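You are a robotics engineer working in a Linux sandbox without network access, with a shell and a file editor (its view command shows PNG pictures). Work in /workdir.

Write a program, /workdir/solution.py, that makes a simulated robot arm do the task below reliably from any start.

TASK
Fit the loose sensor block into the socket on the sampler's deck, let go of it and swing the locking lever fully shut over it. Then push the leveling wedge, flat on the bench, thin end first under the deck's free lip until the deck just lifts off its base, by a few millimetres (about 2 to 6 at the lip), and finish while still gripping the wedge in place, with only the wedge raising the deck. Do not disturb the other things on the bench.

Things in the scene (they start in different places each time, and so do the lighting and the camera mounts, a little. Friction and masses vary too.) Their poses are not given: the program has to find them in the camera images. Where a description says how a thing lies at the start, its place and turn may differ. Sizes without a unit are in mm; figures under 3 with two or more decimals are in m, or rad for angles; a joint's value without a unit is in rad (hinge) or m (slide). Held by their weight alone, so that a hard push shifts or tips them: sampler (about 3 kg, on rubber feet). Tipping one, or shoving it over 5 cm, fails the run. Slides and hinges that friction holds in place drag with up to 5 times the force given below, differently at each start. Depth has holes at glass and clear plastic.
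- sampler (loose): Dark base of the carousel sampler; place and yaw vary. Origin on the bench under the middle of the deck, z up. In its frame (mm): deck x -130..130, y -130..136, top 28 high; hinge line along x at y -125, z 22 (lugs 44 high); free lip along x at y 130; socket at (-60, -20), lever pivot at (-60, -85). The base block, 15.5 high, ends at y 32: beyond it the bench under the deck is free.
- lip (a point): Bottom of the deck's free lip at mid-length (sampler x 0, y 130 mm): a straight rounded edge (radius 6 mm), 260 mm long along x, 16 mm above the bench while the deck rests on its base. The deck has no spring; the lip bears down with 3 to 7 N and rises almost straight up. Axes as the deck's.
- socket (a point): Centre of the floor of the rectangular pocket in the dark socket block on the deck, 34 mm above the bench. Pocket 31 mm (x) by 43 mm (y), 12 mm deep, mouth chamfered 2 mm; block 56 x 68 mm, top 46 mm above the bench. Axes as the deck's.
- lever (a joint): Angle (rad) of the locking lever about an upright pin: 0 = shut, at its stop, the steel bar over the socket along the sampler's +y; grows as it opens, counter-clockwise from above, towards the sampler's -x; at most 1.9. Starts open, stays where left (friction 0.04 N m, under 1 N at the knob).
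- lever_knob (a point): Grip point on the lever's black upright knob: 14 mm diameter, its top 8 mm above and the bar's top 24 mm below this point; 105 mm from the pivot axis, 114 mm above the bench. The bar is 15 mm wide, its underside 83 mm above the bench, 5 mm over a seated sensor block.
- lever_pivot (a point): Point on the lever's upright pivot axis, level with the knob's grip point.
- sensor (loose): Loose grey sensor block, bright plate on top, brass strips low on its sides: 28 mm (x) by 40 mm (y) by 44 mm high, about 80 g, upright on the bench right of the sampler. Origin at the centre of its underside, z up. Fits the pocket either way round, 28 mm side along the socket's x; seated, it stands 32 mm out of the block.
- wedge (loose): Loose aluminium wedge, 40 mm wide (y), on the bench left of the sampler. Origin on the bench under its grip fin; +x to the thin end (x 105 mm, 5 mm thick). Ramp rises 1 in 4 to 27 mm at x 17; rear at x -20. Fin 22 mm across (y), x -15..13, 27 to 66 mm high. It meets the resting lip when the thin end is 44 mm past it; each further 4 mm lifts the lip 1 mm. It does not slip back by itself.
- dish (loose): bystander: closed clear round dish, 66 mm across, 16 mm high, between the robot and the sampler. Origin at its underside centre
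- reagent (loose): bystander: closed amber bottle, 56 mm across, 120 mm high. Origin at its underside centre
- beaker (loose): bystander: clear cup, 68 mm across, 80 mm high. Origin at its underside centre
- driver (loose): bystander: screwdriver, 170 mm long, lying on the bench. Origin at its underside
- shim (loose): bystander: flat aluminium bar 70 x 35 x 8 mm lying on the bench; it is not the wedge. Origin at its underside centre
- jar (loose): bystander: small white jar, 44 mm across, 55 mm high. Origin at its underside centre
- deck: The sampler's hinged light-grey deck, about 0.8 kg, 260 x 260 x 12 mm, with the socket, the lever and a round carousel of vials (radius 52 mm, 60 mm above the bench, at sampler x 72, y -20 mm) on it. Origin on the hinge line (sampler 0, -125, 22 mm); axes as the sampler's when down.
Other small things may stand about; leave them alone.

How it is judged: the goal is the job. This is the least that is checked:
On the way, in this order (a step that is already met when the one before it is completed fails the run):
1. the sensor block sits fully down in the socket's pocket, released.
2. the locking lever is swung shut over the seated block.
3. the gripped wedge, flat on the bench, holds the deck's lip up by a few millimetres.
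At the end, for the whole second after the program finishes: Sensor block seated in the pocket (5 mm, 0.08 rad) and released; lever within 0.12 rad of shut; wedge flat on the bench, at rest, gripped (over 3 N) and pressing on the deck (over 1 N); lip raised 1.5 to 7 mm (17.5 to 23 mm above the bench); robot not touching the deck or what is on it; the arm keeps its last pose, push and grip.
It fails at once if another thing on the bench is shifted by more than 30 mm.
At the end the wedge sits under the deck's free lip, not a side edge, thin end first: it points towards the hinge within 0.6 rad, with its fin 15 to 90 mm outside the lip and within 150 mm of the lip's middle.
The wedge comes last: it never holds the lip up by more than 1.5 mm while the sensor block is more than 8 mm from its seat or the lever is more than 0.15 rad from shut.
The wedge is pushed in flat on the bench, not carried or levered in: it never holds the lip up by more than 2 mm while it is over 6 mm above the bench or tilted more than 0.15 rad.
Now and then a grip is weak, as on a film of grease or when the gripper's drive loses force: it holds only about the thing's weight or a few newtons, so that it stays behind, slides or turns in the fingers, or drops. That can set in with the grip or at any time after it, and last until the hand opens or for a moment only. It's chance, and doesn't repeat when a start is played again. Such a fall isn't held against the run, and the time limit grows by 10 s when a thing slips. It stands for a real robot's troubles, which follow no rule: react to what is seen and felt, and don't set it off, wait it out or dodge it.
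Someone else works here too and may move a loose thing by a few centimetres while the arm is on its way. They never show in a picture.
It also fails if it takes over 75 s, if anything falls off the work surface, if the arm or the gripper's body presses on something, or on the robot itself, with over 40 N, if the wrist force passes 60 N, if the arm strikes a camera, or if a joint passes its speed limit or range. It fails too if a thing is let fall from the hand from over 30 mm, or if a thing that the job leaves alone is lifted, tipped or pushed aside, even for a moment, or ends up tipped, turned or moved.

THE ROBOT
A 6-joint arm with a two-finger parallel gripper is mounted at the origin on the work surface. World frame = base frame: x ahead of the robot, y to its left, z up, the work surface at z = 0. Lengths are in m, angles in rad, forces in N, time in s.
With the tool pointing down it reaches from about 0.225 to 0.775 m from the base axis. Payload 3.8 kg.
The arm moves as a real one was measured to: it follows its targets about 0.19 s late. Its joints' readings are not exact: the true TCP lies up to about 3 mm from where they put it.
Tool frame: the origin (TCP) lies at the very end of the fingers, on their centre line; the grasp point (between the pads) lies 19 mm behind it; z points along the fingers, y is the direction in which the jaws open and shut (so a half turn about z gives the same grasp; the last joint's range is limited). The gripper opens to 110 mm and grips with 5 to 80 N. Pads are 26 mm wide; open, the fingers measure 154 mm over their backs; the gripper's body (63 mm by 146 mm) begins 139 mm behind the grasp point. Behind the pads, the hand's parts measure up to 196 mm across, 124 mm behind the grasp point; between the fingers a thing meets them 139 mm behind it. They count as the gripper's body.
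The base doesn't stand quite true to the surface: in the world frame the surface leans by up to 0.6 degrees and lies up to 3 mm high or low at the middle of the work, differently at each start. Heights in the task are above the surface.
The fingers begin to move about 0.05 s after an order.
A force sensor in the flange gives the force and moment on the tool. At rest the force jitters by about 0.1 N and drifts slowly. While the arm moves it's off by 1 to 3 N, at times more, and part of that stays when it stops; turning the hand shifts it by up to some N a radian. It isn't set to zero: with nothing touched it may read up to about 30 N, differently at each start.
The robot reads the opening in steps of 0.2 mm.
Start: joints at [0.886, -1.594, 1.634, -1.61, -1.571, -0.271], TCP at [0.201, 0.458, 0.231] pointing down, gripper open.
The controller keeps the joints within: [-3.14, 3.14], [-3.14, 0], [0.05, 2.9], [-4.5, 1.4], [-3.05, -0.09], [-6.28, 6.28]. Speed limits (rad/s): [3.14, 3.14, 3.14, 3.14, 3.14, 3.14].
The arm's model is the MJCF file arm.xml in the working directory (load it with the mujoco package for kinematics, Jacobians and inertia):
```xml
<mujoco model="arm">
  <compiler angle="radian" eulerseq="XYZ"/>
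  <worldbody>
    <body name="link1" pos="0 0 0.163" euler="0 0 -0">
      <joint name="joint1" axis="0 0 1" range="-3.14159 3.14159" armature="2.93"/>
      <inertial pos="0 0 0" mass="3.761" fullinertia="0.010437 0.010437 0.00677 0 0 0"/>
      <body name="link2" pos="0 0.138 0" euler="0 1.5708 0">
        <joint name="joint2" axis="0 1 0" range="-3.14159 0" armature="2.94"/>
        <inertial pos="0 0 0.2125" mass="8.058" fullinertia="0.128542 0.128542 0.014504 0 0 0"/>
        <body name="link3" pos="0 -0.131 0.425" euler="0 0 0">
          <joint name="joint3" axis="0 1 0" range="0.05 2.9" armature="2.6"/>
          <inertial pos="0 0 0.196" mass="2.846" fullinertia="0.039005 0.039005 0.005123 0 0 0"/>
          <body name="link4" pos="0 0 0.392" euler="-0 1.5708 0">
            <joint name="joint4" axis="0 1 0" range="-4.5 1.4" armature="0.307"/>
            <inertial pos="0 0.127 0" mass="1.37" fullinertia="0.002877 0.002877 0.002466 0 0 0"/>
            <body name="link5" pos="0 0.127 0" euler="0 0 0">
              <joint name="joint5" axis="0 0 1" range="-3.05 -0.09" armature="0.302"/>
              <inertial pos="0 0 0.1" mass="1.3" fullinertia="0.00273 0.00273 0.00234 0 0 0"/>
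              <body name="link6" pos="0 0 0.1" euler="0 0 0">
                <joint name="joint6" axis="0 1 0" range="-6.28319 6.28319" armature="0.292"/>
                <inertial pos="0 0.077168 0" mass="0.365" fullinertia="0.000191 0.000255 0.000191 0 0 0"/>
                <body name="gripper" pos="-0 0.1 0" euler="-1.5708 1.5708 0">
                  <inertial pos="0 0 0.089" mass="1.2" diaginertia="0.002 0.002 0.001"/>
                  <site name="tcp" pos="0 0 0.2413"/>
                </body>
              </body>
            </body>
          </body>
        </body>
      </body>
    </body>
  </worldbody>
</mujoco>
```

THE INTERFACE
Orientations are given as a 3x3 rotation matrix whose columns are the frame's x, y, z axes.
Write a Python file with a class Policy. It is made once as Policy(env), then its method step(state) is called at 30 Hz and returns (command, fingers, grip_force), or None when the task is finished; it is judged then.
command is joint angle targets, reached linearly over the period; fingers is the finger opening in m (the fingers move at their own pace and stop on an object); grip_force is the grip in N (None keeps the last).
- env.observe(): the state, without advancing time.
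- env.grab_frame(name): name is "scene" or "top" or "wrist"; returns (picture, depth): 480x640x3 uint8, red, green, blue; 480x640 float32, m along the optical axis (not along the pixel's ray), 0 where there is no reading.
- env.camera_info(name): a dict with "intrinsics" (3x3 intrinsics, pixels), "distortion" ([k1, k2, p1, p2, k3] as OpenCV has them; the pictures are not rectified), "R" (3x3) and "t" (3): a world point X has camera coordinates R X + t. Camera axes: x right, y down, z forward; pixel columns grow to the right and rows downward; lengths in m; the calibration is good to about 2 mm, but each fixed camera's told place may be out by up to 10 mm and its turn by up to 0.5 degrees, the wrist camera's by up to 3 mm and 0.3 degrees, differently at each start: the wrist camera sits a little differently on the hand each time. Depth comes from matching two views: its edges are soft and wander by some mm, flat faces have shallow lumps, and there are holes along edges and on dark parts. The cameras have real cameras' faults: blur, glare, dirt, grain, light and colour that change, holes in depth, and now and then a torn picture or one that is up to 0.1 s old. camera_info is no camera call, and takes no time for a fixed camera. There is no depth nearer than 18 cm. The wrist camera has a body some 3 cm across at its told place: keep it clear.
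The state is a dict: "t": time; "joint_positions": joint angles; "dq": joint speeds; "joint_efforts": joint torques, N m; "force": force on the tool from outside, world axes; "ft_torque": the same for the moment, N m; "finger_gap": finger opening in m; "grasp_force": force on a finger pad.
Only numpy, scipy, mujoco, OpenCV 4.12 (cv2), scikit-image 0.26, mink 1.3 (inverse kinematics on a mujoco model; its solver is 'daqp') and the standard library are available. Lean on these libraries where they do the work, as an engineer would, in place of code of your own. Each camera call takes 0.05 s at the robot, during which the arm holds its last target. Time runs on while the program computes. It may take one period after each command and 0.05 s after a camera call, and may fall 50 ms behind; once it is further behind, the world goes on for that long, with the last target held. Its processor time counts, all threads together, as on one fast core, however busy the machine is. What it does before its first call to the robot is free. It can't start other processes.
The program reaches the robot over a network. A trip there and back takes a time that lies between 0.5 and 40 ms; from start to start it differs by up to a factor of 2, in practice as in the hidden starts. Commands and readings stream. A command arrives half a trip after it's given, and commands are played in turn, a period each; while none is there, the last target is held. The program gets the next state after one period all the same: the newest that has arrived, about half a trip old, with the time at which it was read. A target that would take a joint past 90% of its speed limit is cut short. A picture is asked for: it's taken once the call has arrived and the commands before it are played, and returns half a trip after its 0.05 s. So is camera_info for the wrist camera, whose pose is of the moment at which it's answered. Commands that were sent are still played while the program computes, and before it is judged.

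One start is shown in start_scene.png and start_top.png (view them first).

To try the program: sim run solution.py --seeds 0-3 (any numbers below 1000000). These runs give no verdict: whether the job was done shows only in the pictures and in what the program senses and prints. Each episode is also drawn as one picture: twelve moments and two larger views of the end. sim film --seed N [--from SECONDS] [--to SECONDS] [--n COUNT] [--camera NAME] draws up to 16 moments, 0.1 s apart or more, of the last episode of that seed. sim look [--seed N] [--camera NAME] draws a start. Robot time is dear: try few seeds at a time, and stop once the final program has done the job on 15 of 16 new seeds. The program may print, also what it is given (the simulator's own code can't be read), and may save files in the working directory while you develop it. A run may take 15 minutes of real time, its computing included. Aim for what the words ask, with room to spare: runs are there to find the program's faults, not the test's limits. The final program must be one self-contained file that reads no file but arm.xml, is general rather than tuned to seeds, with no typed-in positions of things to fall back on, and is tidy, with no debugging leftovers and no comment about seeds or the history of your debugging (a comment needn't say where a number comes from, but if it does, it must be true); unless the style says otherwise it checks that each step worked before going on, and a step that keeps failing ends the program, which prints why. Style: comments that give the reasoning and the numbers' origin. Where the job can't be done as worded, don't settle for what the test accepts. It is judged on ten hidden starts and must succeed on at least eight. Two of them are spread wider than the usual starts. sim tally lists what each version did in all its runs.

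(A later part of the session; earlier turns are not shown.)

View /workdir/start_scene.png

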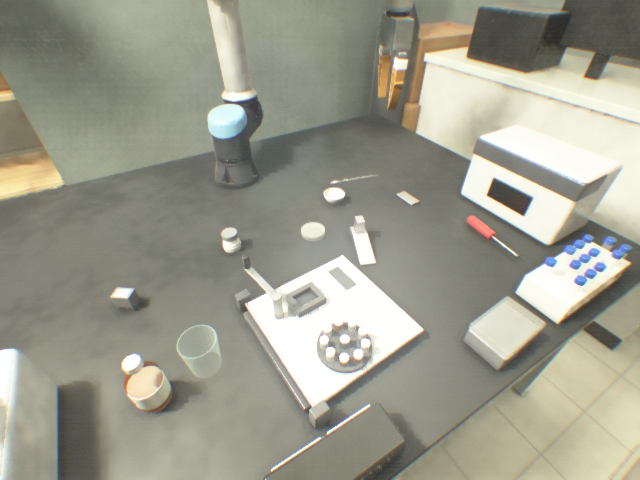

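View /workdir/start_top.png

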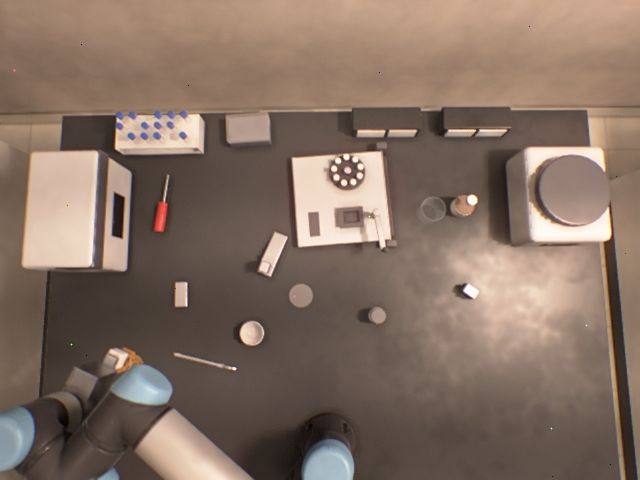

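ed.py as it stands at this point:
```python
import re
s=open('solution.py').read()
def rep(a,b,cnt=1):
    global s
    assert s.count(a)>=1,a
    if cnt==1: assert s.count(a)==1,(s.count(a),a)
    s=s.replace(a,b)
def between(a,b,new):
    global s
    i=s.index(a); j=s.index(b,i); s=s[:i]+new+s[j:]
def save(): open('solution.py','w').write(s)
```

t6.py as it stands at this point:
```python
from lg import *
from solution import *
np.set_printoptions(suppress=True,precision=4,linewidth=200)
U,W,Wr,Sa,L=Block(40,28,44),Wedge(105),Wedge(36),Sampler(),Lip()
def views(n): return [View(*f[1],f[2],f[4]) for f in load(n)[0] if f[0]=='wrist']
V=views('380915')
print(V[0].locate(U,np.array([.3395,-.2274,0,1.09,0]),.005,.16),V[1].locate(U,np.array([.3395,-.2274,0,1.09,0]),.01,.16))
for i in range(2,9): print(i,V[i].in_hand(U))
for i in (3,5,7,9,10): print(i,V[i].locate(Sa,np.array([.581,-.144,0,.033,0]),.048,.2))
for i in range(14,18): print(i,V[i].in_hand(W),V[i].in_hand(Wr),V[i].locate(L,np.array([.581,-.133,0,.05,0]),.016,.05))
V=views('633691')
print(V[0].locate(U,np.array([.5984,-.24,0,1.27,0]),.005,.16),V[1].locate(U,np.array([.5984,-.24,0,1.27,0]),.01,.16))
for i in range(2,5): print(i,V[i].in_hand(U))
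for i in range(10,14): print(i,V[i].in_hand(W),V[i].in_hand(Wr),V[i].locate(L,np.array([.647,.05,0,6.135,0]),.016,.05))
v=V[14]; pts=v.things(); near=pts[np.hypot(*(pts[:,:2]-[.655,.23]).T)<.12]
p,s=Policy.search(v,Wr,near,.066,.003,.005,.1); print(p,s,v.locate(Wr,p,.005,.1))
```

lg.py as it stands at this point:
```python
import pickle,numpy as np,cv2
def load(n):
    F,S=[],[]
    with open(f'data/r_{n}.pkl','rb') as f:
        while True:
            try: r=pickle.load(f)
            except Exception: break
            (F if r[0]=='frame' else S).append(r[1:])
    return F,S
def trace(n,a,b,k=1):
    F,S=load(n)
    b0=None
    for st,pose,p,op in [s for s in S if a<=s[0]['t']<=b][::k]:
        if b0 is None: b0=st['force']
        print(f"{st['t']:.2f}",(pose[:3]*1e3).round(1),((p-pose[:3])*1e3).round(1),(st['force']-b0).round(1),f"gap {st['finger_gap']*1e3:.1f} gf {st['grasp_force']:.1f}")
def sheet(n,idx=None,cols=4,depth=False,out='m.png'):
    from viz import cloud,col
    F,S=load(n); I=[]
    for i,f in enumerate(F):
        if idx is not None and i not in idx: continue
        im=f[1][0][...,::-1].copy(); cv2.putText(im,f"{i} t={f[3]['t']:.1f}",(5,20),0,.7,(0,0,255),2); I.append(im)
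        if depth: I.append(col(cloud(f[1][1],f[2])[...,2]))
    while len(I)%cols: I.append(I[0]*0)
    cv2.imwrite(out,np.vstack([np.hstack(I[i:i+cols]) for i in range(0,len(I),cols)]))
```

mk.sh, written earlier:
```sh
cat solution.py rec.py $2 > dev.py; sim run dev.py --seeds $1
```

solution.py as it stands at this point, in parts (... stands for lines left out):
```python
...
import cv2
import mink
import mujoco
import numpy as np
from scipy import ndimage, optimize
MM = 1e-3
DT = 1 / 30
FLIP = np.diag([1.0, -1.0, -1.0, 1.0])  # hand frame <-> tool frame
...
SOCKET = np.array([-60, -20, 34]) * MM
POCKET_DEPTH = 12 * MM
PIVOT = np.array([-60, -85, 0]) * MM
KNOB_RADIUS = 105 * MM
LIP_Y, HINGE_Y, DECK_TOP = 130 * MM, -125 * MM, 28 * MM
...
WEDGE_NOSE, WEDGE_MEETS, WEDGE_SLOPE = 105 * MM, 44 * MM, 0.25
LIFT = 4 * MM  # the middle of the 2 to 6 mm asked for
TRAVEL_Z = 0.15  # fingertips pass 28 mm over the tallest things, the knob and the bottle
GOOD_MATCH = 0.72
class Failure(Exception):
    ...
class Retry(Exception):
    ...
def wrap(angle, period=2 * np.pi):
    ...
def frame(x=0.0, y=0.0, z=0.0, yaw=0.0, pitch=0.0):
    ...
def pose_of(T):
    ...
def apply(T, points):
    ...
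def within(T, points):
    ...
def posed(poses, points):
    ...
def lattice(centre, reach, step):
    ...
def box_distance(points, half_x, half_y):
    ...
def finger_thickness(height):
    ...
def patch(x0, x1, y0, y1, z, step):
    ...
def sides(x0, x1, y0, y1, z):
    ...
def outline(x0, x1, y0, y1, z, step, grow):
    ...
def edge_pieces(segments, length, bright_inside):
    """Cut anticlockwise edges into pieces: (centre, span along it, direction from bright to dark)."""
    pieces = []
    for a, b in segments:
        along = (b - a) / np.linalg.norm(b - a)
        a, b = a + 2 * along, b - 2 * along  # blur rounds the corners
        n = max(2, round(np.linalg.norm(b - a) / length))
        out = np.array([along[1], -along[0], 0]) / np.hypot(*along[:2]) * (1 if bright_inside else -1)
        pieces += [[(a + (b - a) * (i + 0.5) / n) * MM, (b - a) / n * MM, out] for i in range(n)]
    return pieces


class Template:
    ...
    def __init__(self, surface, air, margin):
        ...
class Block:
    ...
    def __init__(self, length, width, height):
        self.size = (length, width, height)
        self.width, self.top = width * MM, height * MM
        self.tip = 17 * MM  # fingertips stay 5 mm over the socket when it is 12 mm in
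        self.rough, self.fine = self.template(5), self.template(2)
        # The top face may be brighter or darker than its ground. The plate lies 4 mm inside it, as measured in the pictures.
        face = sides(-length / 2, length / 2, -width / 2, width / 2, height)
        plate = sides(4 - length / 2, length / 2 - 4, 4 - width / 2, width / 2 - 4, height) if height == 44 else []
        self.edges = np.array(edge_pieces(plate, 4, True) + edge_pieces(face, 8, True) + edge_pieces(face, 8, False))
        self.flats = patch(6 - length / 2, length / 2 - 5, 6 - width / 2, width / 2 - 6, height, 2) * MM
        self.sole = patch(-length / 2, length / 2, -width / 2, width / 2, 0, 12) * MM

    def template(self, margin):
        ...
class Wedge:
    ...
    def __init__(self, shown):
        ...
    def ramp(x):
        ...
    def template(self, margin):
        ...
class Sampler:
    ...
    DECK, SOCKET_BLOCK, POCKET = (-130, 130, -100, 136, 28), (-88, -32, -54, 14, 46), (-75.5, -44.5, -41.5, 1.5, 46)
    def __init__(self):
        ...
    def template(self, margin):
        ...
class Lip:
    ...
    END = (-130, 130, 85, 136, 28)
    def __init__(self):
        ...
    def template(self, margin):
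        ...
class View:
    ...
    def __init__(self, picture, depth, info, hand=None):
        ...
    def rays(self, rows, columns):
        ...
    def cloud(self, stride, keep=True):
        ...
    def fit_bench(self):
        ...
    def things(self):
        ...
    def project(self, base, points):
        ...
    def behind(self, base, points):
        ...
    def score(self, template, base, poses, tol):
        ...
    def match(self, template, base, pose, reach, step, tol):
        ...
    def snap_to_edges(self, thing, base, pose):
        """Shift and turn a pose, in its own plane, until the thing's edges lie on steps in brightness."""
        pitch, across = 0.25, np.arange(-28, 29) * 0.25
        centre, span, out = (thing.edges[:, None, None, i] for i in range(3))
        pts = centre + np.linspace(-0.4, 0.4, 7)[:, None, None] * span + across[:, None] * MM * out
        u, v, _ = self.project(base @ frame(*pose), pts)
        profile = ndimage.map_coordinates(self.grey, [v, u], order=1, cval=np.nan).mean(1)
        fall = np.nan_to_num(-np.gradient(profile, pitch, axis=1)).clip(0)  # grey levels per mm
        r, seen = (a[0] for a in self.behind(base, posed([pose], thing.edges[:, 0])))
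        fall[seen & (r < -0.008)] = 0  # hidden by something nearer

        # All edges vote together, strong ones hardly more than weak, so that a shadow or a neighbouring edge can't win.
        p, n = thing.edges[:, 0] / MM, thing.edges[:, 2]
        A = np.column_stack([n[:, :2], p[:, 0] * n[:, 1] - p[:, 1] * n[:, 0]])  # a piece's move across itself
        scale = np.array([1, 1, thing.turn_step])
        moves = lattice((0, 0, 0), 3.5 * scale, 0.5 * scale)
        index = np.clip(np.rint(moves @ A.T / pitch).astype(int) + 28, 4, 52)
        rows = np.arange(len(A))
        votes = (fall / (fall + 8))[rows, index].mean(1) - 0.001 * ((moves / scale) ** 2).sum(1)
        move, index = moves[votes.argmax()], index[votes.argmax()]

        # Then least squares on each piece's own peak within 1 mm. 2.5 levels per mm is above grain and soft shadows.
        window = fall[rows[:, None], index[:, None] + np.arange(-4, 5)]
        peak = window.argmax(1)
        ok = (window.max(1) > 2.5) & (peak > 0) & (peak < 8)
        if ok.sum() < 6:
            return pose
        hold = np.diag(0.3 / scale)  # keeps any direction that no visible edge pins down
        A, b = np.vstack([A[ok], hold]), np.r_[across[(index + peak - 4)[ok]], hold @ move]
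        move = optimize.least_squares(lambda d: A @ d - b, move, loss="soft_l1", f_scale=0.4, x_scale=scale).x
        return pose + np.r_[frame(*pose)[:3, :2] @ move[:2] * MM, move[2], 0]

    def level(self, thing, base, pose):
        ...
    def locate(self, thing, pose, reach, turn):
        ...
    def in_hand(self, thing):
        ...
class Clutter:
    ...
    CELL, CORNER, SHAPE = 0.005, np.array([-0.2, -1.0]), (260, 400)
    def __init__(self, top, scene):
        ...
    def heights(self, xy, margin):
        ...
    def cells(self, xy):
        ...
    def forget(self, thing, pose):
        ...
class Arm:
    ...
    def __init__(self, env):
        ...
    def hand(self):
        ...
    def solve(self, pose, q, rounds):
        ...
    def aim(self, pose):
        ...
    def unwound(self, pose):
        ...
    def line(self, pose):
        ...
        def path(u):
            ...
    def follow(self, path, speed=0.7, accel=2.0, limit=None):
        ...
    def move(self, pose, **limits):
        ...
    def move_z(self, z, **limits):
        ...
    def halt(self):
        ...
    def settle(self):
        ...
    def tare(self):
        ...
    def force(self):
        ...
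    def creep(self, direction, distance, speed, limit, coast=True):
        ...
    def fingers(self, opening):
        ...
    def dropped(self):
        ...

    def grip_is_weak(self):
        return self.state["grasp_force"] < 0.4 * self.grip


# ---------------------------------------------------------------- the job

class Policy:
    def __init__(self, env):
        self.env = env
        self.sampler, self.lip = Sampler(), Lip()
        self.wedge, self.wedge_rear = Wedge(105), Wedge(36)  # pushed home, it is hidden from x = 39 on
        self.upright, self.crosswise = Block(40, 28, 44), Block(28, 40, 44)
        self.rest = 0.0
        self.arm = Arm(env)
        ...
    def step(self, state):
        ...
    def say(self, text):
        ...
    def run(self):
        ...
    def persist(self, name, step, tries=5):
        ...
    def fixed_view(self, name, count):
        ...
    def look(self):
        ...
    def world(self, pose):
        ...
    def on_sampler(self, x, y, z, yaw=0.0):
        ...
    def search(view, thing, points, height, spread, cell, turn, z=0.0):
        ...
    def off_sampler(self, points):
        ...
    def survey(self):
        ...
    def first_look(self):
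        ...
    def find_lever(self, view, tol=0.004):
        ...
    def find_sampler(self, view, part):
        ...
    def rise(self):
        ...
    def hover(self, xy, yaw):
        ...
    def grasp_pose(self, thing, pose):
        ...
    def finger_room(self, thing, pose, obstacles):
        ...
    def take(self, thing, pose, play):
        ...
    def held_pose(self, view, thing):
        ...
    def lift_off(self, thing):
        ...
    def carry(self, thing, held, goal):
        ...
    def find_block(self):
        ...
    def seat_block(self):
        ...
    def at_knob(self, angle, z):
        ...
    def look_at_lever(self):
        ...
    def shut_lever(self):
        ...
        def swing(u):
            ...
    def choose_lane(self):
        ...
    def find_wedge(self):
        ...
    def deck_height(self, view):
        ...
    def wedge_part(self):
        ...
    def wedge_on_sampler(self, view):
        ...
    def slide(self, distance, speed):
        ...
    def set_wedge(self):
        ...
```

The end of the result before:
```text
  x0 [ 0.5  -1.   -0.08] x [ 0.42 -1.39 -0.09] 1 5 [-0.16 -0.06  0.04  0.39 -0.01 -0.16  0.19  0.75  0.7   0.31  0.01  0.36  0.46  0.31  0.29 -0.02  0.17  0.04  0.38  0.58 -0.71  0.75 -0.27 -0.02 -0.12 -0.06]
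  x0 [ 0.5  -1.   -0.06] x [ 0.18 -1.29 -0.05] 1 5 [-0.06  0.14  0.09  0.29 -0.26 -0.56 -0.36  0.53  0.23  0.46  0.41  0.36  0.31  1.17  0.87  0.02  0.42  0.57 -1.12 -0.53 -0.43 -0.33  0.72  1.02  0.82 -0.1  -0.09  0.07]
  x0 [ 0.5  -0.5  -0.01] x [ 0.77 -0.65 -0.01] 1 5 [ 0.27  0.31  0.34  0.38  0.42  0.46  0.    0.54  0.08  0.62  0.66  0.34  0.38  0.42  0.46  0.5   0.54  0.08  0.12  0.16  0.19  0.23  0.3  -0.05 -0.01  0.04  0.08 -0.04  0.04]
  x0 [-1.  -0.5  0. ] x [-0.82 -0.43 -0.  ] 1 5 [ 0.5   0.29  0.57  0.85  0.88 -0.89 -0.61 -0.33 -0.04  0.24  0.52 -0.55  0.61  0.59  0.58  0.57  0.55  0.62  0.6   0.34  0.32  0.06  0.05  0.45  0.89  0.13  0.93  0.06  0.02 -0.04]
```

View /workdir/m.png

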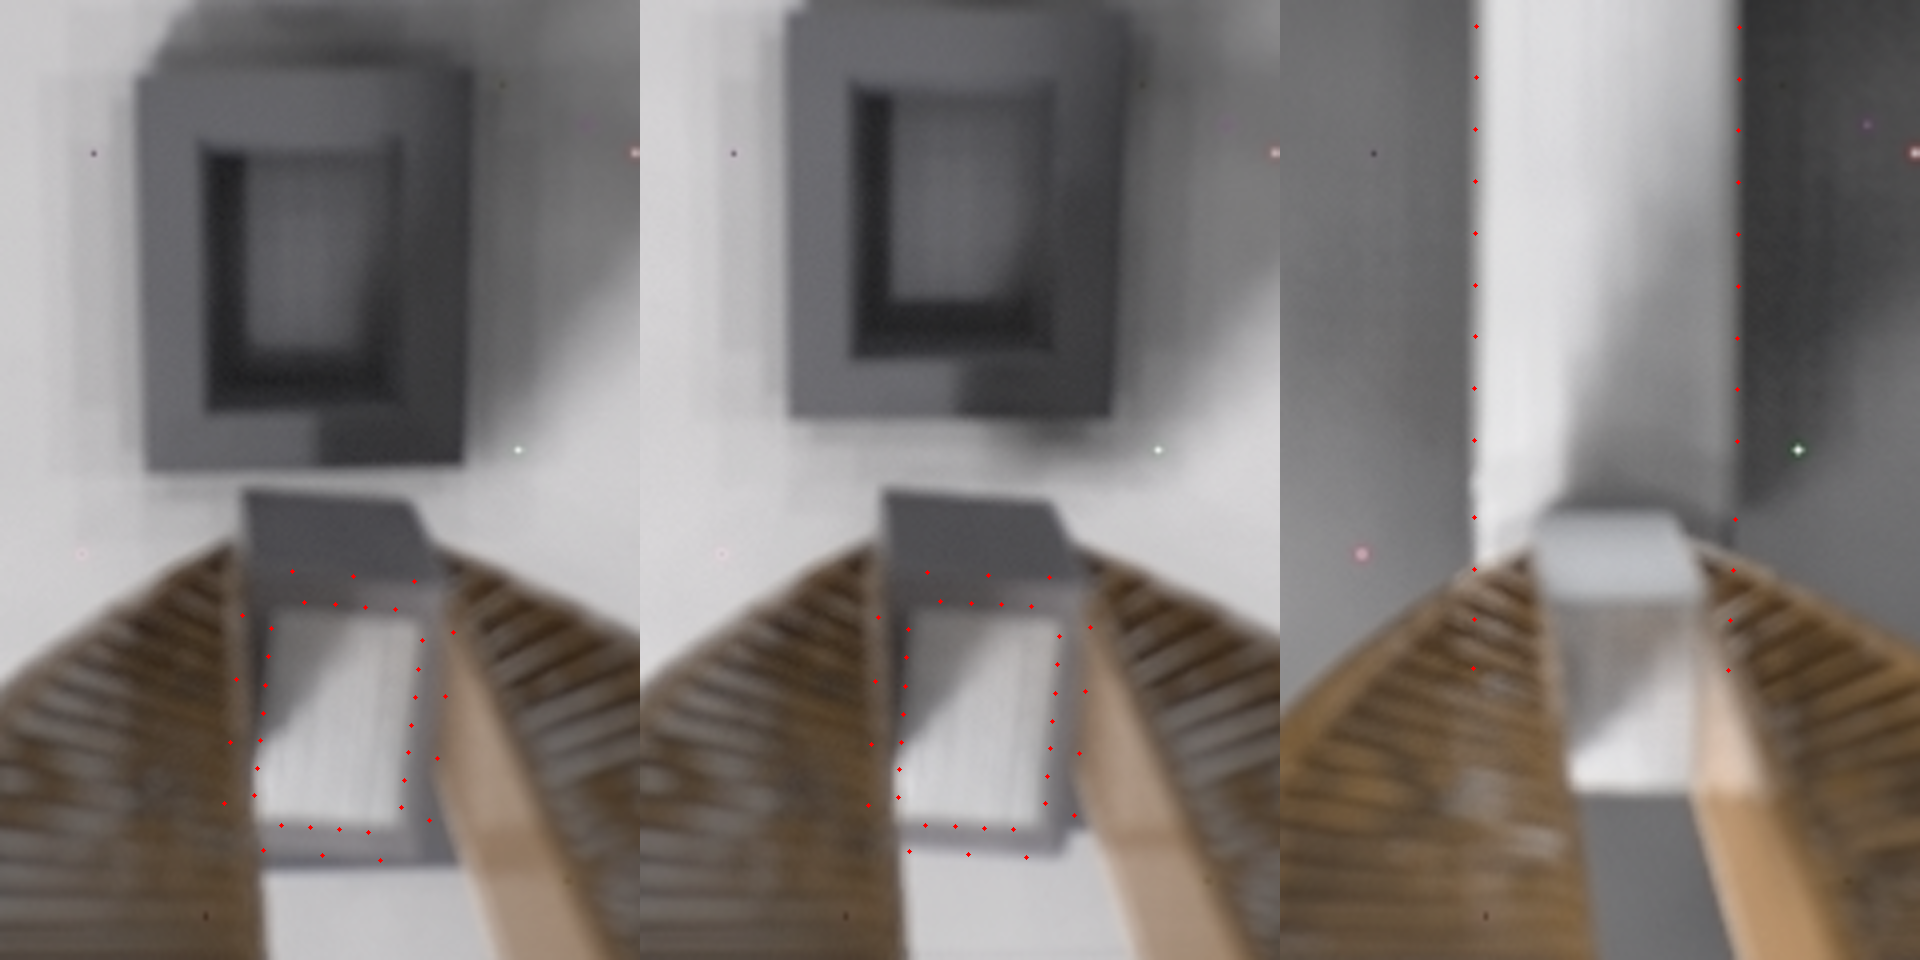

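```bash
cd /workdir; cat > e3.py <<'E'
from ed import *
rep("pieces += [[(a + (b - a) * (i + 0.5) / n) * MM, (b - a) / n * MM, out] for i in range(n)]",
"""# Edges show about 0.4 mm to their bright side, as measured in the wrist camera's pictures.
        pieces += [[(a + (b - a) * (i + 0.5) / n - 0.4 * out) * MM, (b - a) / n * MM, out] for i in range(n)]""")
rep("length / 2 - 4, 4 - width / 2, width / 2 - 4, height)","length / 2 - 4, 4 - width / 2, width / 2 - 4, height)")
between("        pitch, across = 0.25","        return pose + np.r_[frame",'''        across = np.arange(-28, 29) / 4  # mm
        centre, span, out = (thing.edges[:, None, None, i] for i in range(3))
        pts = centre + np.linspace(-0.4, 0.4, 7)[:, None, None] * span + across[:, None] * MM * out
        u, v, _ = self.project(base @ frame(*pose), pts)
        profile = ndimage.map_coordinates(self.grey, [v, u], order=1, cval=np.nan).mean(1)
        fall = np.nan_to_num(-np.gradient(profile, across, axis=1)).clip(0)  # grey levels per mm
        r, seen = (a[0] for a in self.behind(base, posed([pose], thing.edges[:, 0])))
        fall[seen & (r < -0.008)] = 0  # hidden by something nearer
        # Strong edges count little more than weak ones. Grain and soft shadows stay under about 2.5 levels per mm.
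        strength = fall / (fall + 8)

        # All edges vote together first, so that a shadow or a neighbouring edge can't win.
        p, n = thing.edges[:, 0] / MM, thing.edges[:, 2]
        A = np.column_stack([n[:, :2], p[:, 0] * n[:, 1] - p[:, 1] * n[:, 0]])  # a piece's move across itself
        scale = np.array([1, 1, thing.turn_step])
        moves = lattice((0, 0, 0), 3.5 * scale, 0.5 * scale)
        index = np.clip(np.rint(4 * moves @ A.T).astype(int) + 28, 6, 50)
        rows = np.arange(len(A))
        best = (strength[rows, index].mean(1) - 0.001 * ((moves / scale) ** 2).sum(1)).argmax()

        # Then least squares on each piece's own peak within 1.5 mm of the vote.
        step = fall[rows[:, None], index[best, :, None] + np.arange(-6, 7)].argmax(1) - 6
        peak = index[best] + step
        ok = (fall[rows, peak] > 2.5) & (np.abs(step) < 6)
        if ok.sum() < 6:
            return pose
        weight = strength[rows, peak][ok]
        hold = np.diag(0.2 / scale)  # keeps any direction that no visible edge pins down
        A, b = np.vstack([A[ok] * weight[:, None], hold]), np.r_[across[peak[ok]] * weight, hold @ moves[best]]
        move = optimize.least_squares(lambda d: A @ d - b, moves[best], loss="soft_l1", f_scale=0.3, x_scale=scale).x
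''')
rep("class Policy:\n","np.set_printoptions(suppress=True, precision=4)  # DBG\n\n\nclass Policy:\n")
save()
E
python e3.py; python t6.py; sh mk.sh 10-13
```

```text
(array([ 0.3396, -0.2281,  0.    ,  1.0698,  0.    ]), np.float32(0.9142735)) (array([ 0.3411, -0.2281,  0.    ,  1.0703,  0.    ]), np.float32(0.890205))
2 (array([ 0.0057, -0.0004, -0.0161, -0.0738, -0.0086]), np.float32(0.7570568))
3 (array([ 0.0059, -0.0008, -0.0162, -0.0788, -0.0158]), np.float32(0.7557361))
4 (array([ 0.0054, -0.0009, -0.0164, -0.0839, -0.0215]), np.float32(0.76669085))
5 (array([ 0.0054, -0.0008, -0.0162, -0.0712, -0.0168]), np.float32(0.7633598))
6 (array([ 0.0053, -0.0008, -0.0161, -0.0892, -0.0206]), np.float32(0.75182796))
7 (array([ 0.0053, -0.0008, -0.0161, -0.0799, -0.0169]), np.float32(0.7577614))
8 (array([ 0.0054, -0.0009, -0.0161, -0.0771, -0.0169]), np.float32(0.7551557))
3 (array([ 0.5815, -0.1329,  0.    ,  0.0534,  0.    ]), np.float32(0.7661824))
5 (array([ 0.5815, -0.1327,  0.    ,  0.0532,  0.    ]), np.float32(0.78411055))
7 (array([ 0.5815, -0.1329,  0.    ,  0.0521,  0.    ]), np.float32(0.7861779))
9 (array([ 0.5786, -0.1323,  0.    ,  0.048 ,  0.    ]), np.float32(0.8607608))
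10 (array([ 0.5817, -0.1328,  0.    ,  0.0509,  0.    ]), np.float32(0.736493))
14 (array([-0.0003, -0.0002, -0.0348, -3.1405, -0.0064]), np.float32(0.78050375)) (array([-0.0014, -0.0005, -0.0349,  3.1302,  0.0024]), np.float32(0.78124714)) (array([ 0.5695, -0.1445,  0.    , -0.034 ,  0.    ]), np.float32(0.5))
15 (array([-0.0019,  0.    , -0.035 ,  3.1368, -0.0009]), np.float32(0.7768576)) (array([-0.0006, -0.0005, -0.0349,  3.1212,  0.0017]), np.float32(0.78241587)) (array([ 0.5846, -0.1316,  0.    ,  0.0496,  0.    ]), np.float32(0.95363235))
16 (array([-0.0001, -0.0004, -0.0349,  3.1342, -0.0055]), np.float32(0.797374)) (array([-0.0014, -0.0006, -0.0349,  3.13  ,  0.0038]), np.float32(0.77957284)) (array([ 0.5847, -0.1315,  0.    ,  0.05  ,  0.    ]), np.float32(0.8221653))
17 (array([-0.0012, -0.0001, -0.0349,  3.136 ,  0.0149]), np.float32(0.6392372)) (array([-0.0006, -0.0005, -0.0348,  3.1208,  0.0177]), np.float32(0.79532725)) (array([ 0.5819, -0.133 ,  0.    ,  0.0504,  0.    ]), np.float32(0.75822335))
(array([ 0.6007, -0.245 ,  0.    ,  1.2912,  0.    ]), np.float32(0.9158143)) (array([ 0.6013, -0.2458,  0.    ,  1.2664,  0.    ]), np.float32(0.8952831))
2 (array([-0.0002, -0.0002, -0.016 ,  0.0124, -0.0011]), np.float32(0.7512258))
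3 (array([-0.0002, -0.0003, -0.0161,  0.0114,  0.0033]), np.float32(0.7506409))
4 (array([-0.0003, -0.0004, -0.0159,  0.008 , -0.0038]), np.float32(0.76938623))
10 (array([-0.0005, -0.0005, -0.0347,  3.1415,  0.0135]), np.float32(0.7740456)) (array([ 0.0004,  0.0007, -0.0346, -3.0815,  0.0157]), np.float32(0.78266823)) (array([0.6467, 0.0558, 0.    , 6.1276, 0.    ]), np.float32(0.6006571))
11 (array([-0.0009,  0.0001, -0.035 ,  3.1403,  0.0154]), np.float32(0.76819825)) (array([ 0.0004,  0.0009, -0.0349, -3.1034,  0.0183]), np.float32(0.7738606)) (array([0.6509, 0.0511, 0.    , 6.1361, 0.    ]), np.float32(0.8763702))
12 (array([ 0.0004,  0.0001, -0.0346,  3.1401,  0.0053]), np.float32(0.8120983)) (array([ 0.0004,  0.0004, -0.0346, -3.1198,  0.0119]), np.float32(0.7856066)) (array([0.6507, 0.0511, 0.    , 6.1346, 0.    ]), np.float32(0.8183908))
13 (array([-0.0004,  0.0004, -0.0347, -3.1392,  0.0099]), np.float32(0.6334383)) (array([-0.0002, -0.0001, -0.0347,  3.1274,  0.0126]), np.float32(0.772856)) (array([0.6476, 0.0502, 0.    , 6.137 , 0.    ]), np.float32(0.7271612))
[0.6597 0.2264 0.     4.5969 0.    ] 0.9999987 (array([0.6587, 0.2261, 0.    , 4.5689, 0.    ]), np.float32(0.9084978))
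seed 10: ran (40.38 s, 0.12 s of it while the program computed)
  peaks (forces smoothed over 0.04 s; joint_speed as a share of its limit): {'wrist_N': 6.58, 'joint_speed': 0.67}
  printed:
    log data/r_073021.pkl
      0.0 s  DBG top [ 0.693 -0.036  0.     6.142  0.   ] lever 1.51 wedge [0.4669 0.2544 0.     5.6099 0.    ] 0.85 block [ 0.4648 -0.3376  0.      5.233   0.    ] 0.89
      3.0 s  DBG block [ 0.466  -0.3368  0.      2.0105  0.    ] 0.89
      3.0 s  DBG room 0.099 0.110
      5.1 s  DBG close [ 0.469  -0.3372  0.     -4.2729  0.    ] 0.88
      7.1 s  DBG grip 0.0260 30.0
      7.8 s  DBG held [ 0.0003 -0.0024 -0.0169 -0.009  -0.0067] 0.79 gf 21.8
      7.8 s  DBG carry at 0.127
     11.0 s  DBG sampler [ 0.6985 -0.0301  0.      6.1761  0.    ] 0.77
     11.0 s  DBG held [-0.0002 -0.0019 -0.0172  0.0164 -0.0028] 0.79 gf 21.8
     14.8 s  DBG held [-0.0006 -0.0019 -0.0141 -0.0033 -0.0017] 0.77 gf 21.8
     14.8 s  DBG insert False short 0.0004 [-0.6  0.5  2.5]
     17.6 s  DBG sampler [ 0.692  -0.0291  0.      6.1633  0.    ] 0.83
     17.6 s  DBG lever 1.498 0.88
     17.6 s  DBG seated [ 0.0014  0.002  -0.0001] 0.92
     17.6 s  the block is seated
     24.3 s  DBG sampler [ 0.6986 -0.0313  0.      6.1673  0.    ] 0.73
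     24.3 s  DBG lever -0.005 0.93
     24.3 s  the lever is shut True
     25.8 s  DBG lane -0.04 room 0.127 reach 0.723
     27.4 s  DBG wedge [0.4636 0.263  0.     5.6381 0.    ] 0.90
     28.8 s  DBG close [0.4637 0.262  0.     5.6355 0.    ] 0.90
     30.7 s  DBG grip 0.0195 49.9
     31.5 s  DBG held [-0.0009 -0.0031 -0.0354  3.1175  0.0133] 0.78 gf 49.9
     31.5 s  DBG carry at 0.080
     33.7 s  DBG sampler [ 0.7029 -0.0285  0.      6.1615  0.    ] 0.91
     33.7 s  DBG held [ 0.0005 -0.0026 -0.0355  3.1168  0.0101] 0.77 gf 49.9
     35.5 s  DBG down True rest 0.0000
     35.5 s  DBG held [ 0.0004 -0.0023 -0.0354  3.1196  0.0006] 0.82 gf 49.9
     35.5 s  DBG local [-0.0403  0.2536 -0.0002 -1.5679 -0.006 ] by place -0.0156 lift 0.0000 f [-1.   0.4  5.8]
     39.0 s  DBG held [-0.0016 -0.0027 -0.0355  3.1167  0.0102] 0.81 gf 50.0
     39.0 s  DBG local [-0.0398  0.173  -0.0002 -1.5705 -0.0046] by place 0.0045 lift 0.0034 f [0.6 5.  3.3]
     39.0 s  the lip is up by 3.4 mm
     39.0 s  done
seed 11: ran (55.08 s, 0.21 s of it while the program computed)
  peaks (forces smoothed over 0.04 s; joint_speed as a share of its limit): {'wrist_N': 7.26, 'joint_speed': 0.7}
  printed:
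    log data/r_629353.pkl
      0.0 s  DBG top [ 0.623 -0.135  0.     6.111  0.   ] lever 1.56 wedge None 0.76 block [ 0.4899 -0.3275  0.      0.7019  0.    ] 0.94
      3.0 s  DBG block [ 0.4975 -0.3339  0.      3.9114  0.    ] 0.93
      3.0 s  DBG room 0.035 0.019
      6.1 s  DBG close [ 0.5012 -0.3306  0.     -5.5106  0.    ] 0.88
      8.1 s  DBG grip 0.0260 30.0
      8.8 s  DBG held [ 0.      0.0009 -0.0169  0.01   -0.0051] 0.77 gf 30.0
      8.8 s  DBG carry at 0.124
     11.5 s  DBG sampler [ 0.6341 -0.1313  0.      6.1143  0.    ] 0.77
     11.5 s  DBG held [ 0.0008  0.0009 -0.0201  0.0191 -0.0337] 0.76 gf 30.0
     13.7 s  DBG held [ 0.0014  0.0008 -0.02    0.0247 -0.0474] 0.75 gf 30.0
     13.7 s  DBG insert True short 0.0112 [-1.6 -0.5  4.8]
     13.7 s  the block stopped on the socket's rim
     15.0 s  DBG sampler [ 0.6343 -0.1323  0.      6.1048  0.    ] 0.79
     15.0 s  DBG held [ 0.0015  0.0009 -0.02    0.0312 -0.0336] 0.76 gf 30.0
     18.3 s  DBG held [ 0.0007  0.0009 -0.02    0.0167 -0.0167] 0.78 gf 30.0
     18.3 s  DBG insert True short 0.0005 [0.4 1.1 4.4]
     21.2 s  DBG sampler [ 0.6296 -0.1356  0.      6.1148  0.    ] 0.81
     21.2 s  DBG lever 1.530 0.85
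     21.2 s  DBG seated [-0.001   0.0019 -0.0001] 0.90
     21.2 s  the block is seated
     27.9 s  DBG sampler [ 0.6335 -0.1321  0.      6.1154  0.    ] 0.71
     27.9 s  DBG lever -0.006 0.95
     27.9 s  the lever is shut True
     29.4 s  DBG lane -0.00 room 0.135 reach 0.685
     31.8 s  DBG top [ 0.622 -0.142  0.     6.094  0.   ] lever 0.03 wedge [0.5318 0.3301 0.     5.9713 0.    ] 0.77 block [ 0.4624 -0.2273  0.      3.612   0.    ] 0.76
     34.8 s  DBG wedge [0.5368 0.3401 0.     5.9497 0.    ] 0.90
     36.3 s  DBG close [0.537  0.3391 0.     5.9533 0.    ] 0.93
     38.3 s  DBG grip 0.0195 50.0
     39.0 s  DBG held [ 0.0002  0.001  -0.0468  3.1399 -0.0051] 0.81 gf 14.4
     40.6 s  wedge the deck: it slides in the fingers
     42.0 s  DBG wedge [0.5364 0.3391 0.     5.9511 0.    ] 0.89
     43.4 s  DBG close [0.5364 0.3382 0.     5.95   0.    ] 0.92
     45.3 s  DBG grip 0.0193 50.0
     46.0 s  DBG held [-0.0001  0.0006 -0.0352  3.1348 -0.0019] 0.79 gf 50.0
     46.0 s  DBG carry at 0.082
     48.5 s  DBG sampler [ 0.6385 -0.1316  0.      6.1125  0.    ] 0.94
     48.5 s  DBG held [-0.0001  0.0011 -0.0355  3.1366 -0.0032] 0.79 gf 50.0
     50.2 s  DBG down True rest 0.0000
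     50.3 s  DBG held [-0.0002  0.001  -0.0353 -3.1383 -0.0015] 0.83 gf 50.0
     50.3 s  DBG local [ 0.0002  0.2528 -0.0002 -1.5625 -0.0011] by place -0.0154 lift -0.0000 f [-0.7 -0.3  6.2]
     53.7 s  DBG held [-0.0017  0.0008 -0.0354  3.1297  0.0018] 0.81 gf 50.0
     53.7 s  DBG local [ 0.0004  0.174  -0.0003 -1.5773  0.0003] by place 0.0043 lift 0.0035 f [0.7 4.1 4.2]
     53.7 s  the lip is up by 3.5 mm
     53.7 s  done
seed 12: ran (39.64 s, 0.1 s of it while the program computed)
  peaks (forces smoothed over 0.04 s; joint_speed as a share of its limit): {'wrist_N': 13.05, 'joint_speed': 0.7}
  printed:
    log data/r_488153.pkl
      0.0 s  DBG top [0.588 0.083 0.    6.135 0.   ] lever 1.35 wedge [0.4704 0.4319 0.     6.1076 0.    ] 0.88 block [ 0.4895 -0.2907  0.      1.5982  0.    ] 0.87
      2.8 s  DBG block [ 0.4937 -0.2983  0.      1.1675  0.    ] 0.93
      2.8 s  DBG room 0.102 0.120
      5.6 s  DBG close [ 0.4935 -0.2993  0.     -5.125   0.    ] 0.89
      7.6 s  DBG grip 0.0260 30.0
      8.4 s  DBG held [-0.0006 -0.0005 -0.016   0.0161 -0.0001] 0.76 gf 30.0
      8.4 s  DBG carry at 0.118
     11.8 s  DBG sampler [0.5906 0.0803 0.     6.1679 0.    ] 0.78
     11.8 s  DBG held [-0.0005 -0.0005 -0.0162  0.0192 -0.004 ] 0.76 gf 30.0
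     15.0 s  DBG held [-0.0008 -0.0005 -0.016   0.0148  0.0029] 0.76 gf 30.0
     15.0 s  DBG insert True short 0.0015 [-2.1  0.5  6.4]
     17.6 s  DBG sampler [0.5886 0.083  0.     6.17   0.    ] 0.85
     17.6 s  DBG lever 1.292 0.90
     17.6 s  DBG seated [0.0021 0.0011 0.0003] 0.93
     17.6 s  the block is seated
     23.9 s  DBG sampler [0.5906 0.0803 0.     6.1682 0.    ] 0.75
     23.9 s  DBG lever 0.006 0.95
     23.9 s  the lever is shut True
     25.4 s  DBG lane -0.00 room 0.070 reach 0.701
     27.0 s  DBG wedge [0.4673 0.4295 0.     6.1091 0.    ] 0.94
     28.5 s  DBG close [0.4672 0.4285 0.     6.1161 0.    ] 0.91
     30.6 s  DBG grip 0.0198 50.0
     31.3 s  DBG held [ 0.0006  0.0002 -0.0345  3.1364 -0.0004] 0.78 gf 50.0
     31.3 s  DBG carry at 0.081
     33.6 s  DBG sampler [0.5934 0.0808 0.     6.1705 0.    ] 0.96
     33.6 s  DBG held [-0.0008 -0.0005 -0.0349 -3.1391  0.0027] 0.77 gf 50.0
     35.3 s  DBG down True rest 0.0003
     35.3 s  DBG held [ 0.0002 -0.0007 -0.0348 -3.1406  0.0005] 0.80 gf 50.0
     35.3 s  DBG local [ 0.0002  0.2541  0.0003 -1.5722  0.0001] by place -0.0158 lift 0.0000 f [-1.  -0.4  6.4]
     38.2 s  DBG held [ 0.0005 -0.     -0.0347 -3.1088  0.0092] 0.77 gf 50.0
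     38.2 s  DBG local [-0.0004  0.1756  0.0004 -1.5402  0.0017] by place 0.0038 lift 0.0033 f [0.6 3.7 3.1]
     38.2 s  the lip is up by 3.3 mm
     38.2 s  done
seed 13: ran (39.7 s, 0.11 s of it while the program computed)
  peaks (forces smoothed over 0.04 s; joint_speed as a share of its limit): {'wrist_N': 9.8, 'joint_speed': 0.7}; upsets: ['sensor was moved 32 mm at 1.8 s']
  printed:
    log data/r_691892.pkl
      0.0 s  DBG top [0.647 0.042 0.    6.234 0.   ] lever 1.26 wedge [0.4773 0.4305 0.     0.4012 0.    ] 0.82 block [ 0.4815 -0.2264  0.      4.1458  0.    ] 0.88
      2.7 s  DBG block [ 0.4563 -0.2622  0.      1.1614  0.    ] 0.94
      2.7 s  DBG room 0.067 0.092
      5.4 s  DBG close [ 0.4544 -0.2602  0.     -5.1155  0.    ] 0.87
      7.4 s  DBG grip 0.0260 30.0
      8.1 s  DBG held [-0.      0.0009 -0.0167 -0.0328  0.0039] 0.76 gf 30.0
      8.1 s  DBG carry at 0.121
     11.2 s  DBG sampler [0.6386 0.0372 0.     6.2021 0.    ] 0.79
     11.2 s  DBG held [-0.0002  0.0012 -0.0168 -0.0243  0.0058] 0.72 gf 30.0
     14.5 s  DBG held [-0.      0.0013 -0.0168 -0.0062  0.001 ] 0.76 gf 30.0
     14.5 s  DBG insert True short 0.0005 [-1.4 -0.   6.2]
     17.1 s  DBG sampler [0.6379 0.0362 0.     6.2032 0.    ] 0.86
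     17.1 s  DBG lever 1.258 0.85
     17.1 s  DBG seated [0.0012 0.0013 0.    ] 0.95
     17.1 s  the block is seated
     23.3 s  DBG sampler [0.6382 0.037  0.     6.2091 0.    ] 0.73
     23.3 s  DBG lever -0.013 0.95
     23.3 s  the lever is shut True
     24.8 s  DBG lane -0.00 room 0.069 reach 0.716
     26.9 s  DBG wedge [0.4694 0.4264 0.     0.4504 0.    ] 0.90
     28.2 s  DBG close [0.47   0.4256 0.     0.4549 0.    ] 0.93
     30.2 s  DBG grip 0.0198 50.0
     30.9 s  DBG held [ 0.0005  0.0014 -0.035  -3.1414  0.0012] 0.77 gf 50.0
     30.9 s  DBG carry at 0.081
     33.6 s  DBG sampler [0.6416 0.0395 0.     6.2049 0.    ] 0.98
     33.6 s  DBG held [-0.0016 -0.0006 -0.0354  3.1171  0.0064] 0.76 gf 50.0
     35.4 s  DBG down True rest 0.0001
     35.4 s  DBG held [ 0.0004 -0.     -0.0351  3.1207  0.0021] 0.79 gf 50.0
     35.4 s  DBG local [-0.0006  0.2552  0.0002 -1.5672 -0.0022] by place -0.0161 lift -0.0000 f [-0.9 -0.8  6.9]
     38.3 s  DBG held [-0.0012 -0.001  -0.0352  3.0813  0.0058] 0.79 gf 50.0
     38.3 s  DBG local [ 0.0003  0.174   0.     -1.6064 -0.0009] by place 0.0042 lift 0.0034 f [0.5 3.5 1.8]
     38.3 s  the lip is up by 3.4 mm
     38.3 s  done
seed 10 drawn, picture: /workdir/pics/film_17_10.png
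seed 11 drawn, picture: /workdir/pics/film_17_11.png
seed 12 drawn, picture: /workdir/pics/film_17_12.png
seed 13 drawn, picture: /workdir/pics/film_17_13.png
4 run
```

```bash
cd /workdir; cat > t8.py <<'E'
from lg import *
from solution import *
import sys
np.set_printoptions(suppress=True,precision=2,linewidth=200)
U,Sa=Block(40,28,44),Sampler()
for n,S0,idx,rel in (('073021',[.6985,-.0301,0,6.17,0],(3,4),5),('629353',[.634,-.1313,0,6.11,0],(3,4,5,6),7),('488153',[.5906,.08,0,6.168,0],(3,4),5),('691892',[.6386,.037,0,6.2,0],(3,4),5)):
    V=[View(*f[1],f[2],f[4]) for f in load(n)[0] if f[0]=='wrist']
    for i in idx:
        v=V[i]; S,s=v.locate(Sa,np.array(S0),.016,.05); h,_=v.in_hand(U)
        T=v.bench@frame(*S)@frame(*SOCKET,np.pi/2); r=pose_of(np.linalg.inv(T)@v.hand@frame(*h))
        print(n,i,'socket',T[:3,3]*1e3,round(s,2),'rel',r[:3]*1e3,r[3:].round(3)*100, 'bench',v.bench[2,:2]*100)
    v=V[rel]; S,s=v.locate(Sa,np.array(S0),.016,.05); T=frame(*S)@frame(*SOCKET,np.pi/2); b,s=v.locate(U,pose_of(T),.005,.16); r=pose_of(np.linalg.inv(T)@frame(*b)); print('  released',r[:3]*1e3,r[3]*100)
E
python t8.py; python -c "
from lg import *
trace('629353',8.7,11.6,3); print(); trace('629353',13.2,13.9,1);print(); trace('629353',38,39.2,2); print(); trace('073021',6.9,8,2)"
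```

```text
073021 3 socket [636.69 -43.78  33.83] 0.77 rel [50.09  1.65 37.64] [-1.5  0.3] bench [-0.38  0.6 ]
073021 4 socket [635.47 -41.88  33.88] 0.61 rel [-1.71 -1.42  0.35] [0.  0.4] bench [-0.39  0.63]
  released [ 1.46 -1.24 -0.  ] 1.4957236872000816
629353 3 socket [ 571.74 -141.04   31.65] 0.76 rel [50.8  10.75 34.38] [ 1.1 -3.3] bench [0.07 0.09]
629353 4 socket [ 570.04 -143.73   31.65] 0.62 rel [ 4.81 -1.34 11.2 ] [-0.1 -4.6] bench [0.09 0.1 ]
629353 5 socket [ 571.69 -141.5    31.72] 0.79 rel [56.55  1.67 32.91] [ 4.  -3.3] bench [0.05 0.08]
629353 6 socket [ 570.72 -143.06   31.63] 0.61 rel [1.75 0.7  0.63] [-4.2 -1.5] bench [0.1  0.12]
  released [1.9  0.78 0.  ] -4.712306007076417
488153 3 socket [528.66  67.27  34.86] 0.78 rel [58.71  0.98 38.52] [-1.4 -0.4] bench [ 0.91 -0.15]
488153 4 socket [527.52  64.86  35.22] 0.61 rel [ 2.46 -0.79  1.18] [-0.7  0.3] bench [ 0.95 -0.11]
  released [ 0.61 -1.32  0.  ] -1.6218184189576756
691892 3 socket [577.2   21.07  35.38] 0.78 rel [59.31 -6.46 36.5 ] [0.  0.8] bench [-0.84  0.27]
691892 4 socket [576.31  23.85  35.24] 0.61 rel [-1.73 -0.93  0.62] [0.7 0.3] bench [-0.75  0.27]
  released [ 1.24 -0.56 -0.  ] 2.646966543250941
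8.70 [ 501.2 -330.6   27.1] [-0.   0.  -0.6] [0. 0. 0.] gap 26.0 gf 30.0
8.80 [ 501.2 -330.6   27.2] [-0.  -0.  -0.3] [-0.1  0.1  0. ] gap 26.0 gf 30.0
8.97 [ 501.2 -330.6   32. ] [-0.1  0.1 -5. ] [-0.2 -0.  -0. ] gap 26.0 gf 30.0
9.07 [ 501.2 -330.6   47.3] [ -0.1   0.2 -19.4] [ 0.  -0.3 -1.1] gap 26.0 gf 30.0
9.18 [ 501.2 -330.6   71. ] [ -0.2   0.2 -37.4] [-0.  -0.3 -0.9] gap 26.0 gf 30.0
9.28 [ 501.2 -330.6   96.1] [ -0.1   0.1 -48.8] [-0.2 -0.4 -1. ] gap 26.0 gf 30.0
9.38 [ 501.2 -330.6  114.8] [  0.1  -0.2 -47.3] [-0.3  0.4 -0.7] gap 27.7 gf 5.4
9.47 [ 501.2 -330.6  122.9] [  0.4  -0.5 -33.5] [ 0.2 -0.  -0.2] gap 25.8 gf 30.0
9.57 [ 501.3 -330.5  123.6] [  0.5  -0.5 -16.6] [-0.1 -0.4  1.1] gap 25.8 gf 30.0
9.68 [ 502.3 -327.1  123.6] [-0.7 -3.9 -6.5] [0.4 0.1 1.1] gap 25.8 gf 30.0
9.78 [ 505.9 -314.3  123.6] [ -4.3 -15.7  -2.4] [-0.2 -0.3  0.5] gap 25.8 gf 30.0
9.88 [ 512.8 -290.4  123.6] [-10.  -35.   -0.9] [-0.4 -1.3  0.5] gap 25.8 gf 30.0
9.97 [ 522.4 -256.8  123.6] [-16.1 -56.4  -0.5] [-0.3 -1.7  0.4] gap 25.8 gf 30.0
10.07 [ 533.8 -217.2  123.6] [-20.9 -74.4  -0.2] [-0.5 -1.6  0.7] gap 25.8 gf 30.0
10.18 [ 545.4 -176.7  123.6] [-23.4 -84.5  -0.1] [-0.6 -0.9  0.9] gap 25.8 gf 30.0
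10.28 [ 555.8 -140.6  123.6] [-22.8 -84.4  -0.1] [ 0.4 -1.2  0.5] gap 25.8 gf 30.0
10.38 [ 563.6 -113.2  123.6] [-19.6 -74.    0. ] [-0.8  0.9 -0.4] gap 25.8 gf 30.0
10.47 [568.4 -96.7 123.6] [-14.5 -55.5   0. ] [-0.1  2.1 -0.1] gap 25.8 gf 30.0
10.57 [570.1 -90.6 123.6] [ -8.7 -33.7   0. ] [-0.2  1.7 -0.4] gap 25.8 gf 30.0
10.68 [570.2 -90.1 123.4] [ -4.  -15.7   0.1] [-0.3  2.1  1. ] gap 25.8 gf 30.0
10.78 [570.2 -90.1 117.1] [-1.5 -6.1  6.5] [-1.4  0.9 -0.1] gap 25.8 gf 30.0
10.88 [570.2 -90.1 102.1] [-0.4 -2.3 20.1] [-1.2  0.5  1.4] gap 25.8 gf 30.0
10.97 [570.2 -90.1  89.2] [ 0.1 -0.9 26.4] [-0.6  0.3  1.1] gap 25.8 gf 30.0
11.07 [570.2 -90.1  86. ] [ 0.1 -0.4 18.2] [-0.8  0.1  0.5] gap 25.8 gf 30.0
11.18 [570.2 -90.1  86. ] [-0.1 -0.   8. ] [-1.3  0.7 -0.5] gap 25.8 gf 30.0
11.28 [570.2 -90.1  86. ] [-0.1 -0.   3. ] [-0.7 -0.2  0. ] gap 25.8 gf 30.0
11.38 [570.2 -90.1  86. ] [-0.1  0.   1. ] [-0.7  0.3  0.6] gap 25.8 gf 30.0
11.47 [570.2 -90.1  86. ] [-0.1 -0.   0.4] [-0.9  0.1  0.4] gap 25.8 gf 30.0

13.22 [ 572.6 -140.5   65.4] [-0.1  0.   2. ] [0. 0. 0.] gap 25.8 gf 30.0
13.25 [ 572.6 -140.5   65.1] [-0.   0.1  2.1] [-0.4  0.   0.1] gap 25.8 gf 30.0
13.28 [ 572.6 -140.5   64.8] [-0.   0.   2.1] [ 0.  -0.   0.1] gap 25.8 gf 30.0
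13.32 [ 572.6 -140.5   64.4] [-0.  -0.   2.1] [-0.  0. -0.] gap 25.8 gf 30.0
13.35 [ 572.6 -140.5   64.1] [-0.   0.   2.2] [ 0.  -0.1 -0.3] gap 25.8 gf 30.0
13.38 [ 572.6 -140.5   63.8] [-0.1  0.1  2.1] [ 0.2 -0.3 -0.3] gap 25.8 gf 30.0
13.42 [ 572.6 -140.5   63.4] [-0.1 -0.   2.2] [ 0.2  0.  -0.2] gap 25.8 gf 30.0
13.45 [ 572.6 -140.5   63.1] [-0.   0.   2.2] [ 0.3  0.4 -0.1] gap 25.8 gf 30.0
13.48 [ 572.6 -140.5   62.8] [-0.1  0.1  2.2] [ 0.3 -0.4 -0.4] gap 25.8 gf 30.0
13.52 [ 572.6 -140.5   62.4] [-0.   0.   2.2] [ 0.  -0.3  0.2] gap 25.8 gf 30.0
13.55 [ 572.6 -140.5   62.1] [-0.   0.   2.2] [ 0.1 -0.2  0.3] gap 25.8 gf 30.0
13.58 [ 572.6 -140.5   61.8] [-0.  -0.   2.2] [-0.1 -0.3 -0.1] gap 25.8 gf 30.0
13.62 [ 572.6 -140.5   61.4] [-0.1  0.   2.2] [-0.4  0.1  0.1] gap 25.8 gf 30.0
13.65 [ 572.6 -140.5   61.1] [-0.  -0.   2.2] [-0.4 -0.4  2.9] gap 25.8 gf 30.0
13.68 [ 572.6 -140.5   63.1] [ 0.  -0.1  0. ] [-1.3 -0.6  4.5] gap 25.8 gf 30.0
13.72 [ 572.6 -140.5   63.3] [ 0.1 -0.2 -0.4] [-1.6 -1.3  6.2] gap 25.8 gf 30.0
13.83 [ 572.6 -140.5   64.4] [ 0.2 -0.3 -1.5] [-1.5 -0.9  5.4] gap 25.8 gf 30.0
13.87 [ 572.6 -140.5   66.6] [ 0.2 -0.2 -3.7] [-1.1 -0.6  4.6] gap 25.8 gf 30.0
13.90 [ 572.6 -140.5   70. ] [ 0.1 -0.2 -6.9] [-0.4 -0.6  3.3] gap 25.8 gf 30.0

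38.02 [537.  339.1  31.1] [-0.1 -0.   1.3] [0. 0. 0.] gap 42.0 gf 0.0
38.08 [537.  339.1  31.1] [-0.1 -0.   0.6] [ 0.4  0.2 -0.1] gap 42.0 gf 0.0
38.15 [537.  339.1  31.1] [-0.1  0.   0.3] [0.4 0.1 0.2] gap 35.1 gf 0.0
38.22 [537.  339.1  31.1] [-0.  -0.   0.2] [ 0.7  0.3 -1.7] gap 19.5 gf 50.0
38.28 [537.  339.1  31.1] [-0.1  0.   0. ] [-0.2 -0.1  1. ] gap 19.5 gf 50.0
38.35 [537.  339.1  32.3] [-0.  -0.  -1.2] [-0.2 -0.4  1.1] gap 19.5 gf 50.0
38.42 [537.  339.1  35.2] [-0.  -0.  -4.1] [ 0.6  0.4 -0.4] gap 21.0 gf 16.1
38.48 [537.  339.1  38.9] [-0.2 -0.  -7.4] [ 0.2  0.4 -1.8] gap 21.1 gf 14.5
38.55 [537.  339.1  41.8] [-0.2 -0.  -9. ] [ 0.4  0.1 -2.1] gap 21.0 gf 14.4
38.62 [537.  339.1  43. ] [-0.2 -0.1 -7.9] [ 0.8 -0.1 -1.6] gap 21.0 gf 14.4
38.68 [537.  339.1  43.1] [-0.1 -0.1 -5.3] [ 0.7  0.1 -1.4] gap 20.8 gf 14.4
38.75 [537.  339.1  43.1] [-0.   0.  -3.1] [ 0.1 -0.4 -1.3] gap 20.7 gf 14.4
38.82 [537.  339.1  43.1] [-0.   0.  -1.7] [ 0.6  0.3 -1.3] gap 20.7 gf 14.4
38.88 [537.  339.1  43.1] [-0.   0.  -0.9] [ 0.3  0.  -1.2] gap 20.5 gf 14.4
38.95 [537.  339.1  43.1] [-0.   0.  -0.5] [ 0.5  0.7 -1.1] gap 20.5 gf 14.4
39.02 [537.  339.1  43.1] [-0.  -0.  -0.3] [ 0.6  0.3 -1.4] gap 20.5 gf 14.4
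39.16 [537.  339.1  43.1] [-0.1 -0.  -0.2] [ 0.3  0.2 -1.4] gap 20.5 gf 14.4

6.92 [ 469.  -337.2   17. ] [-0.   0.   0.4] [0. 0. 0.] gap 43.2 gf 0.0
6.99 [ 469.  -337.2   17. ] [0.  0.  0.2] [-0.2  0.1  0.7] gap 26.0 gf 30.1
7.06 [ 469.  -337.2   17. ] [0.  0.  0.1] [-0.3  0.1  1.9] gap 26.0 gf 30.0
7.12 [ 469.  -337.2   18.2] [ 0.  -0.  -1.1] [-0.4  0.2  2. ] gap 26.0 gf 30.0
7.19 [ 469.  -337.2   21.1] [ 0.1 -0.  -4. ] [ 0.  -0.5 -0.3] gap 26.1 gf 27.2
7.26 [ 469.  -337.2   24.8] [-0.1  0.1 -7.5] [-0.1 -0.6 -1.3] gap 26.4 gf 22.1
7.33 [ 469.  -337.2   27.7] [-0.1  0.1 -9.1] [ 0.2 -0.2 -0.9] gap 26.4 gf 21.8
7.39 [ 469.  -337.2   28.9] [-0.1  0.1 -8.1] [-0.4 -0.2 -1.3] gap 26.4 gf 21.8
7.46 [ 469.  -337.2   29. ] [-0.1  0.1 -5.5] [-0.1  0.1 -0.8] gap 26.4 gf 21.8
7.53 [ 469.  -337.2   29. ] [-0.  -0.  -3.2] [-0.5 -0.5 -0.3] gap 26.4 gf 21.8
7.59 [ 469.  -337.2   29. ] [ 0.  -0.  -1.7] [-0.6 -0.1 -0.8] gap 26.4 gf 21.8
7.66 [ 469.  -337.2   29. ] [-0.  -0.  -0.9] [-0.5 -0.6 -1.1] gap 26.4 gf 21.8
7.72 [ 469.  -337.2   29. ] [-0.   0.  -0.5] [-0.3 -0.6 -1.2] gap 26.4 gf 21.8
7.79 [ 469.  -337.2   29.1] [-0.   0.  -0.4] [-0.3 -0.3 -1.3] gap 26.4 gf 21.8
7.94 [ 469.  -337.2   31.3] [-0.   0.  -2.4] [-0.3 -0.1 -1. ] gap 26.4 gf 21.8
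```

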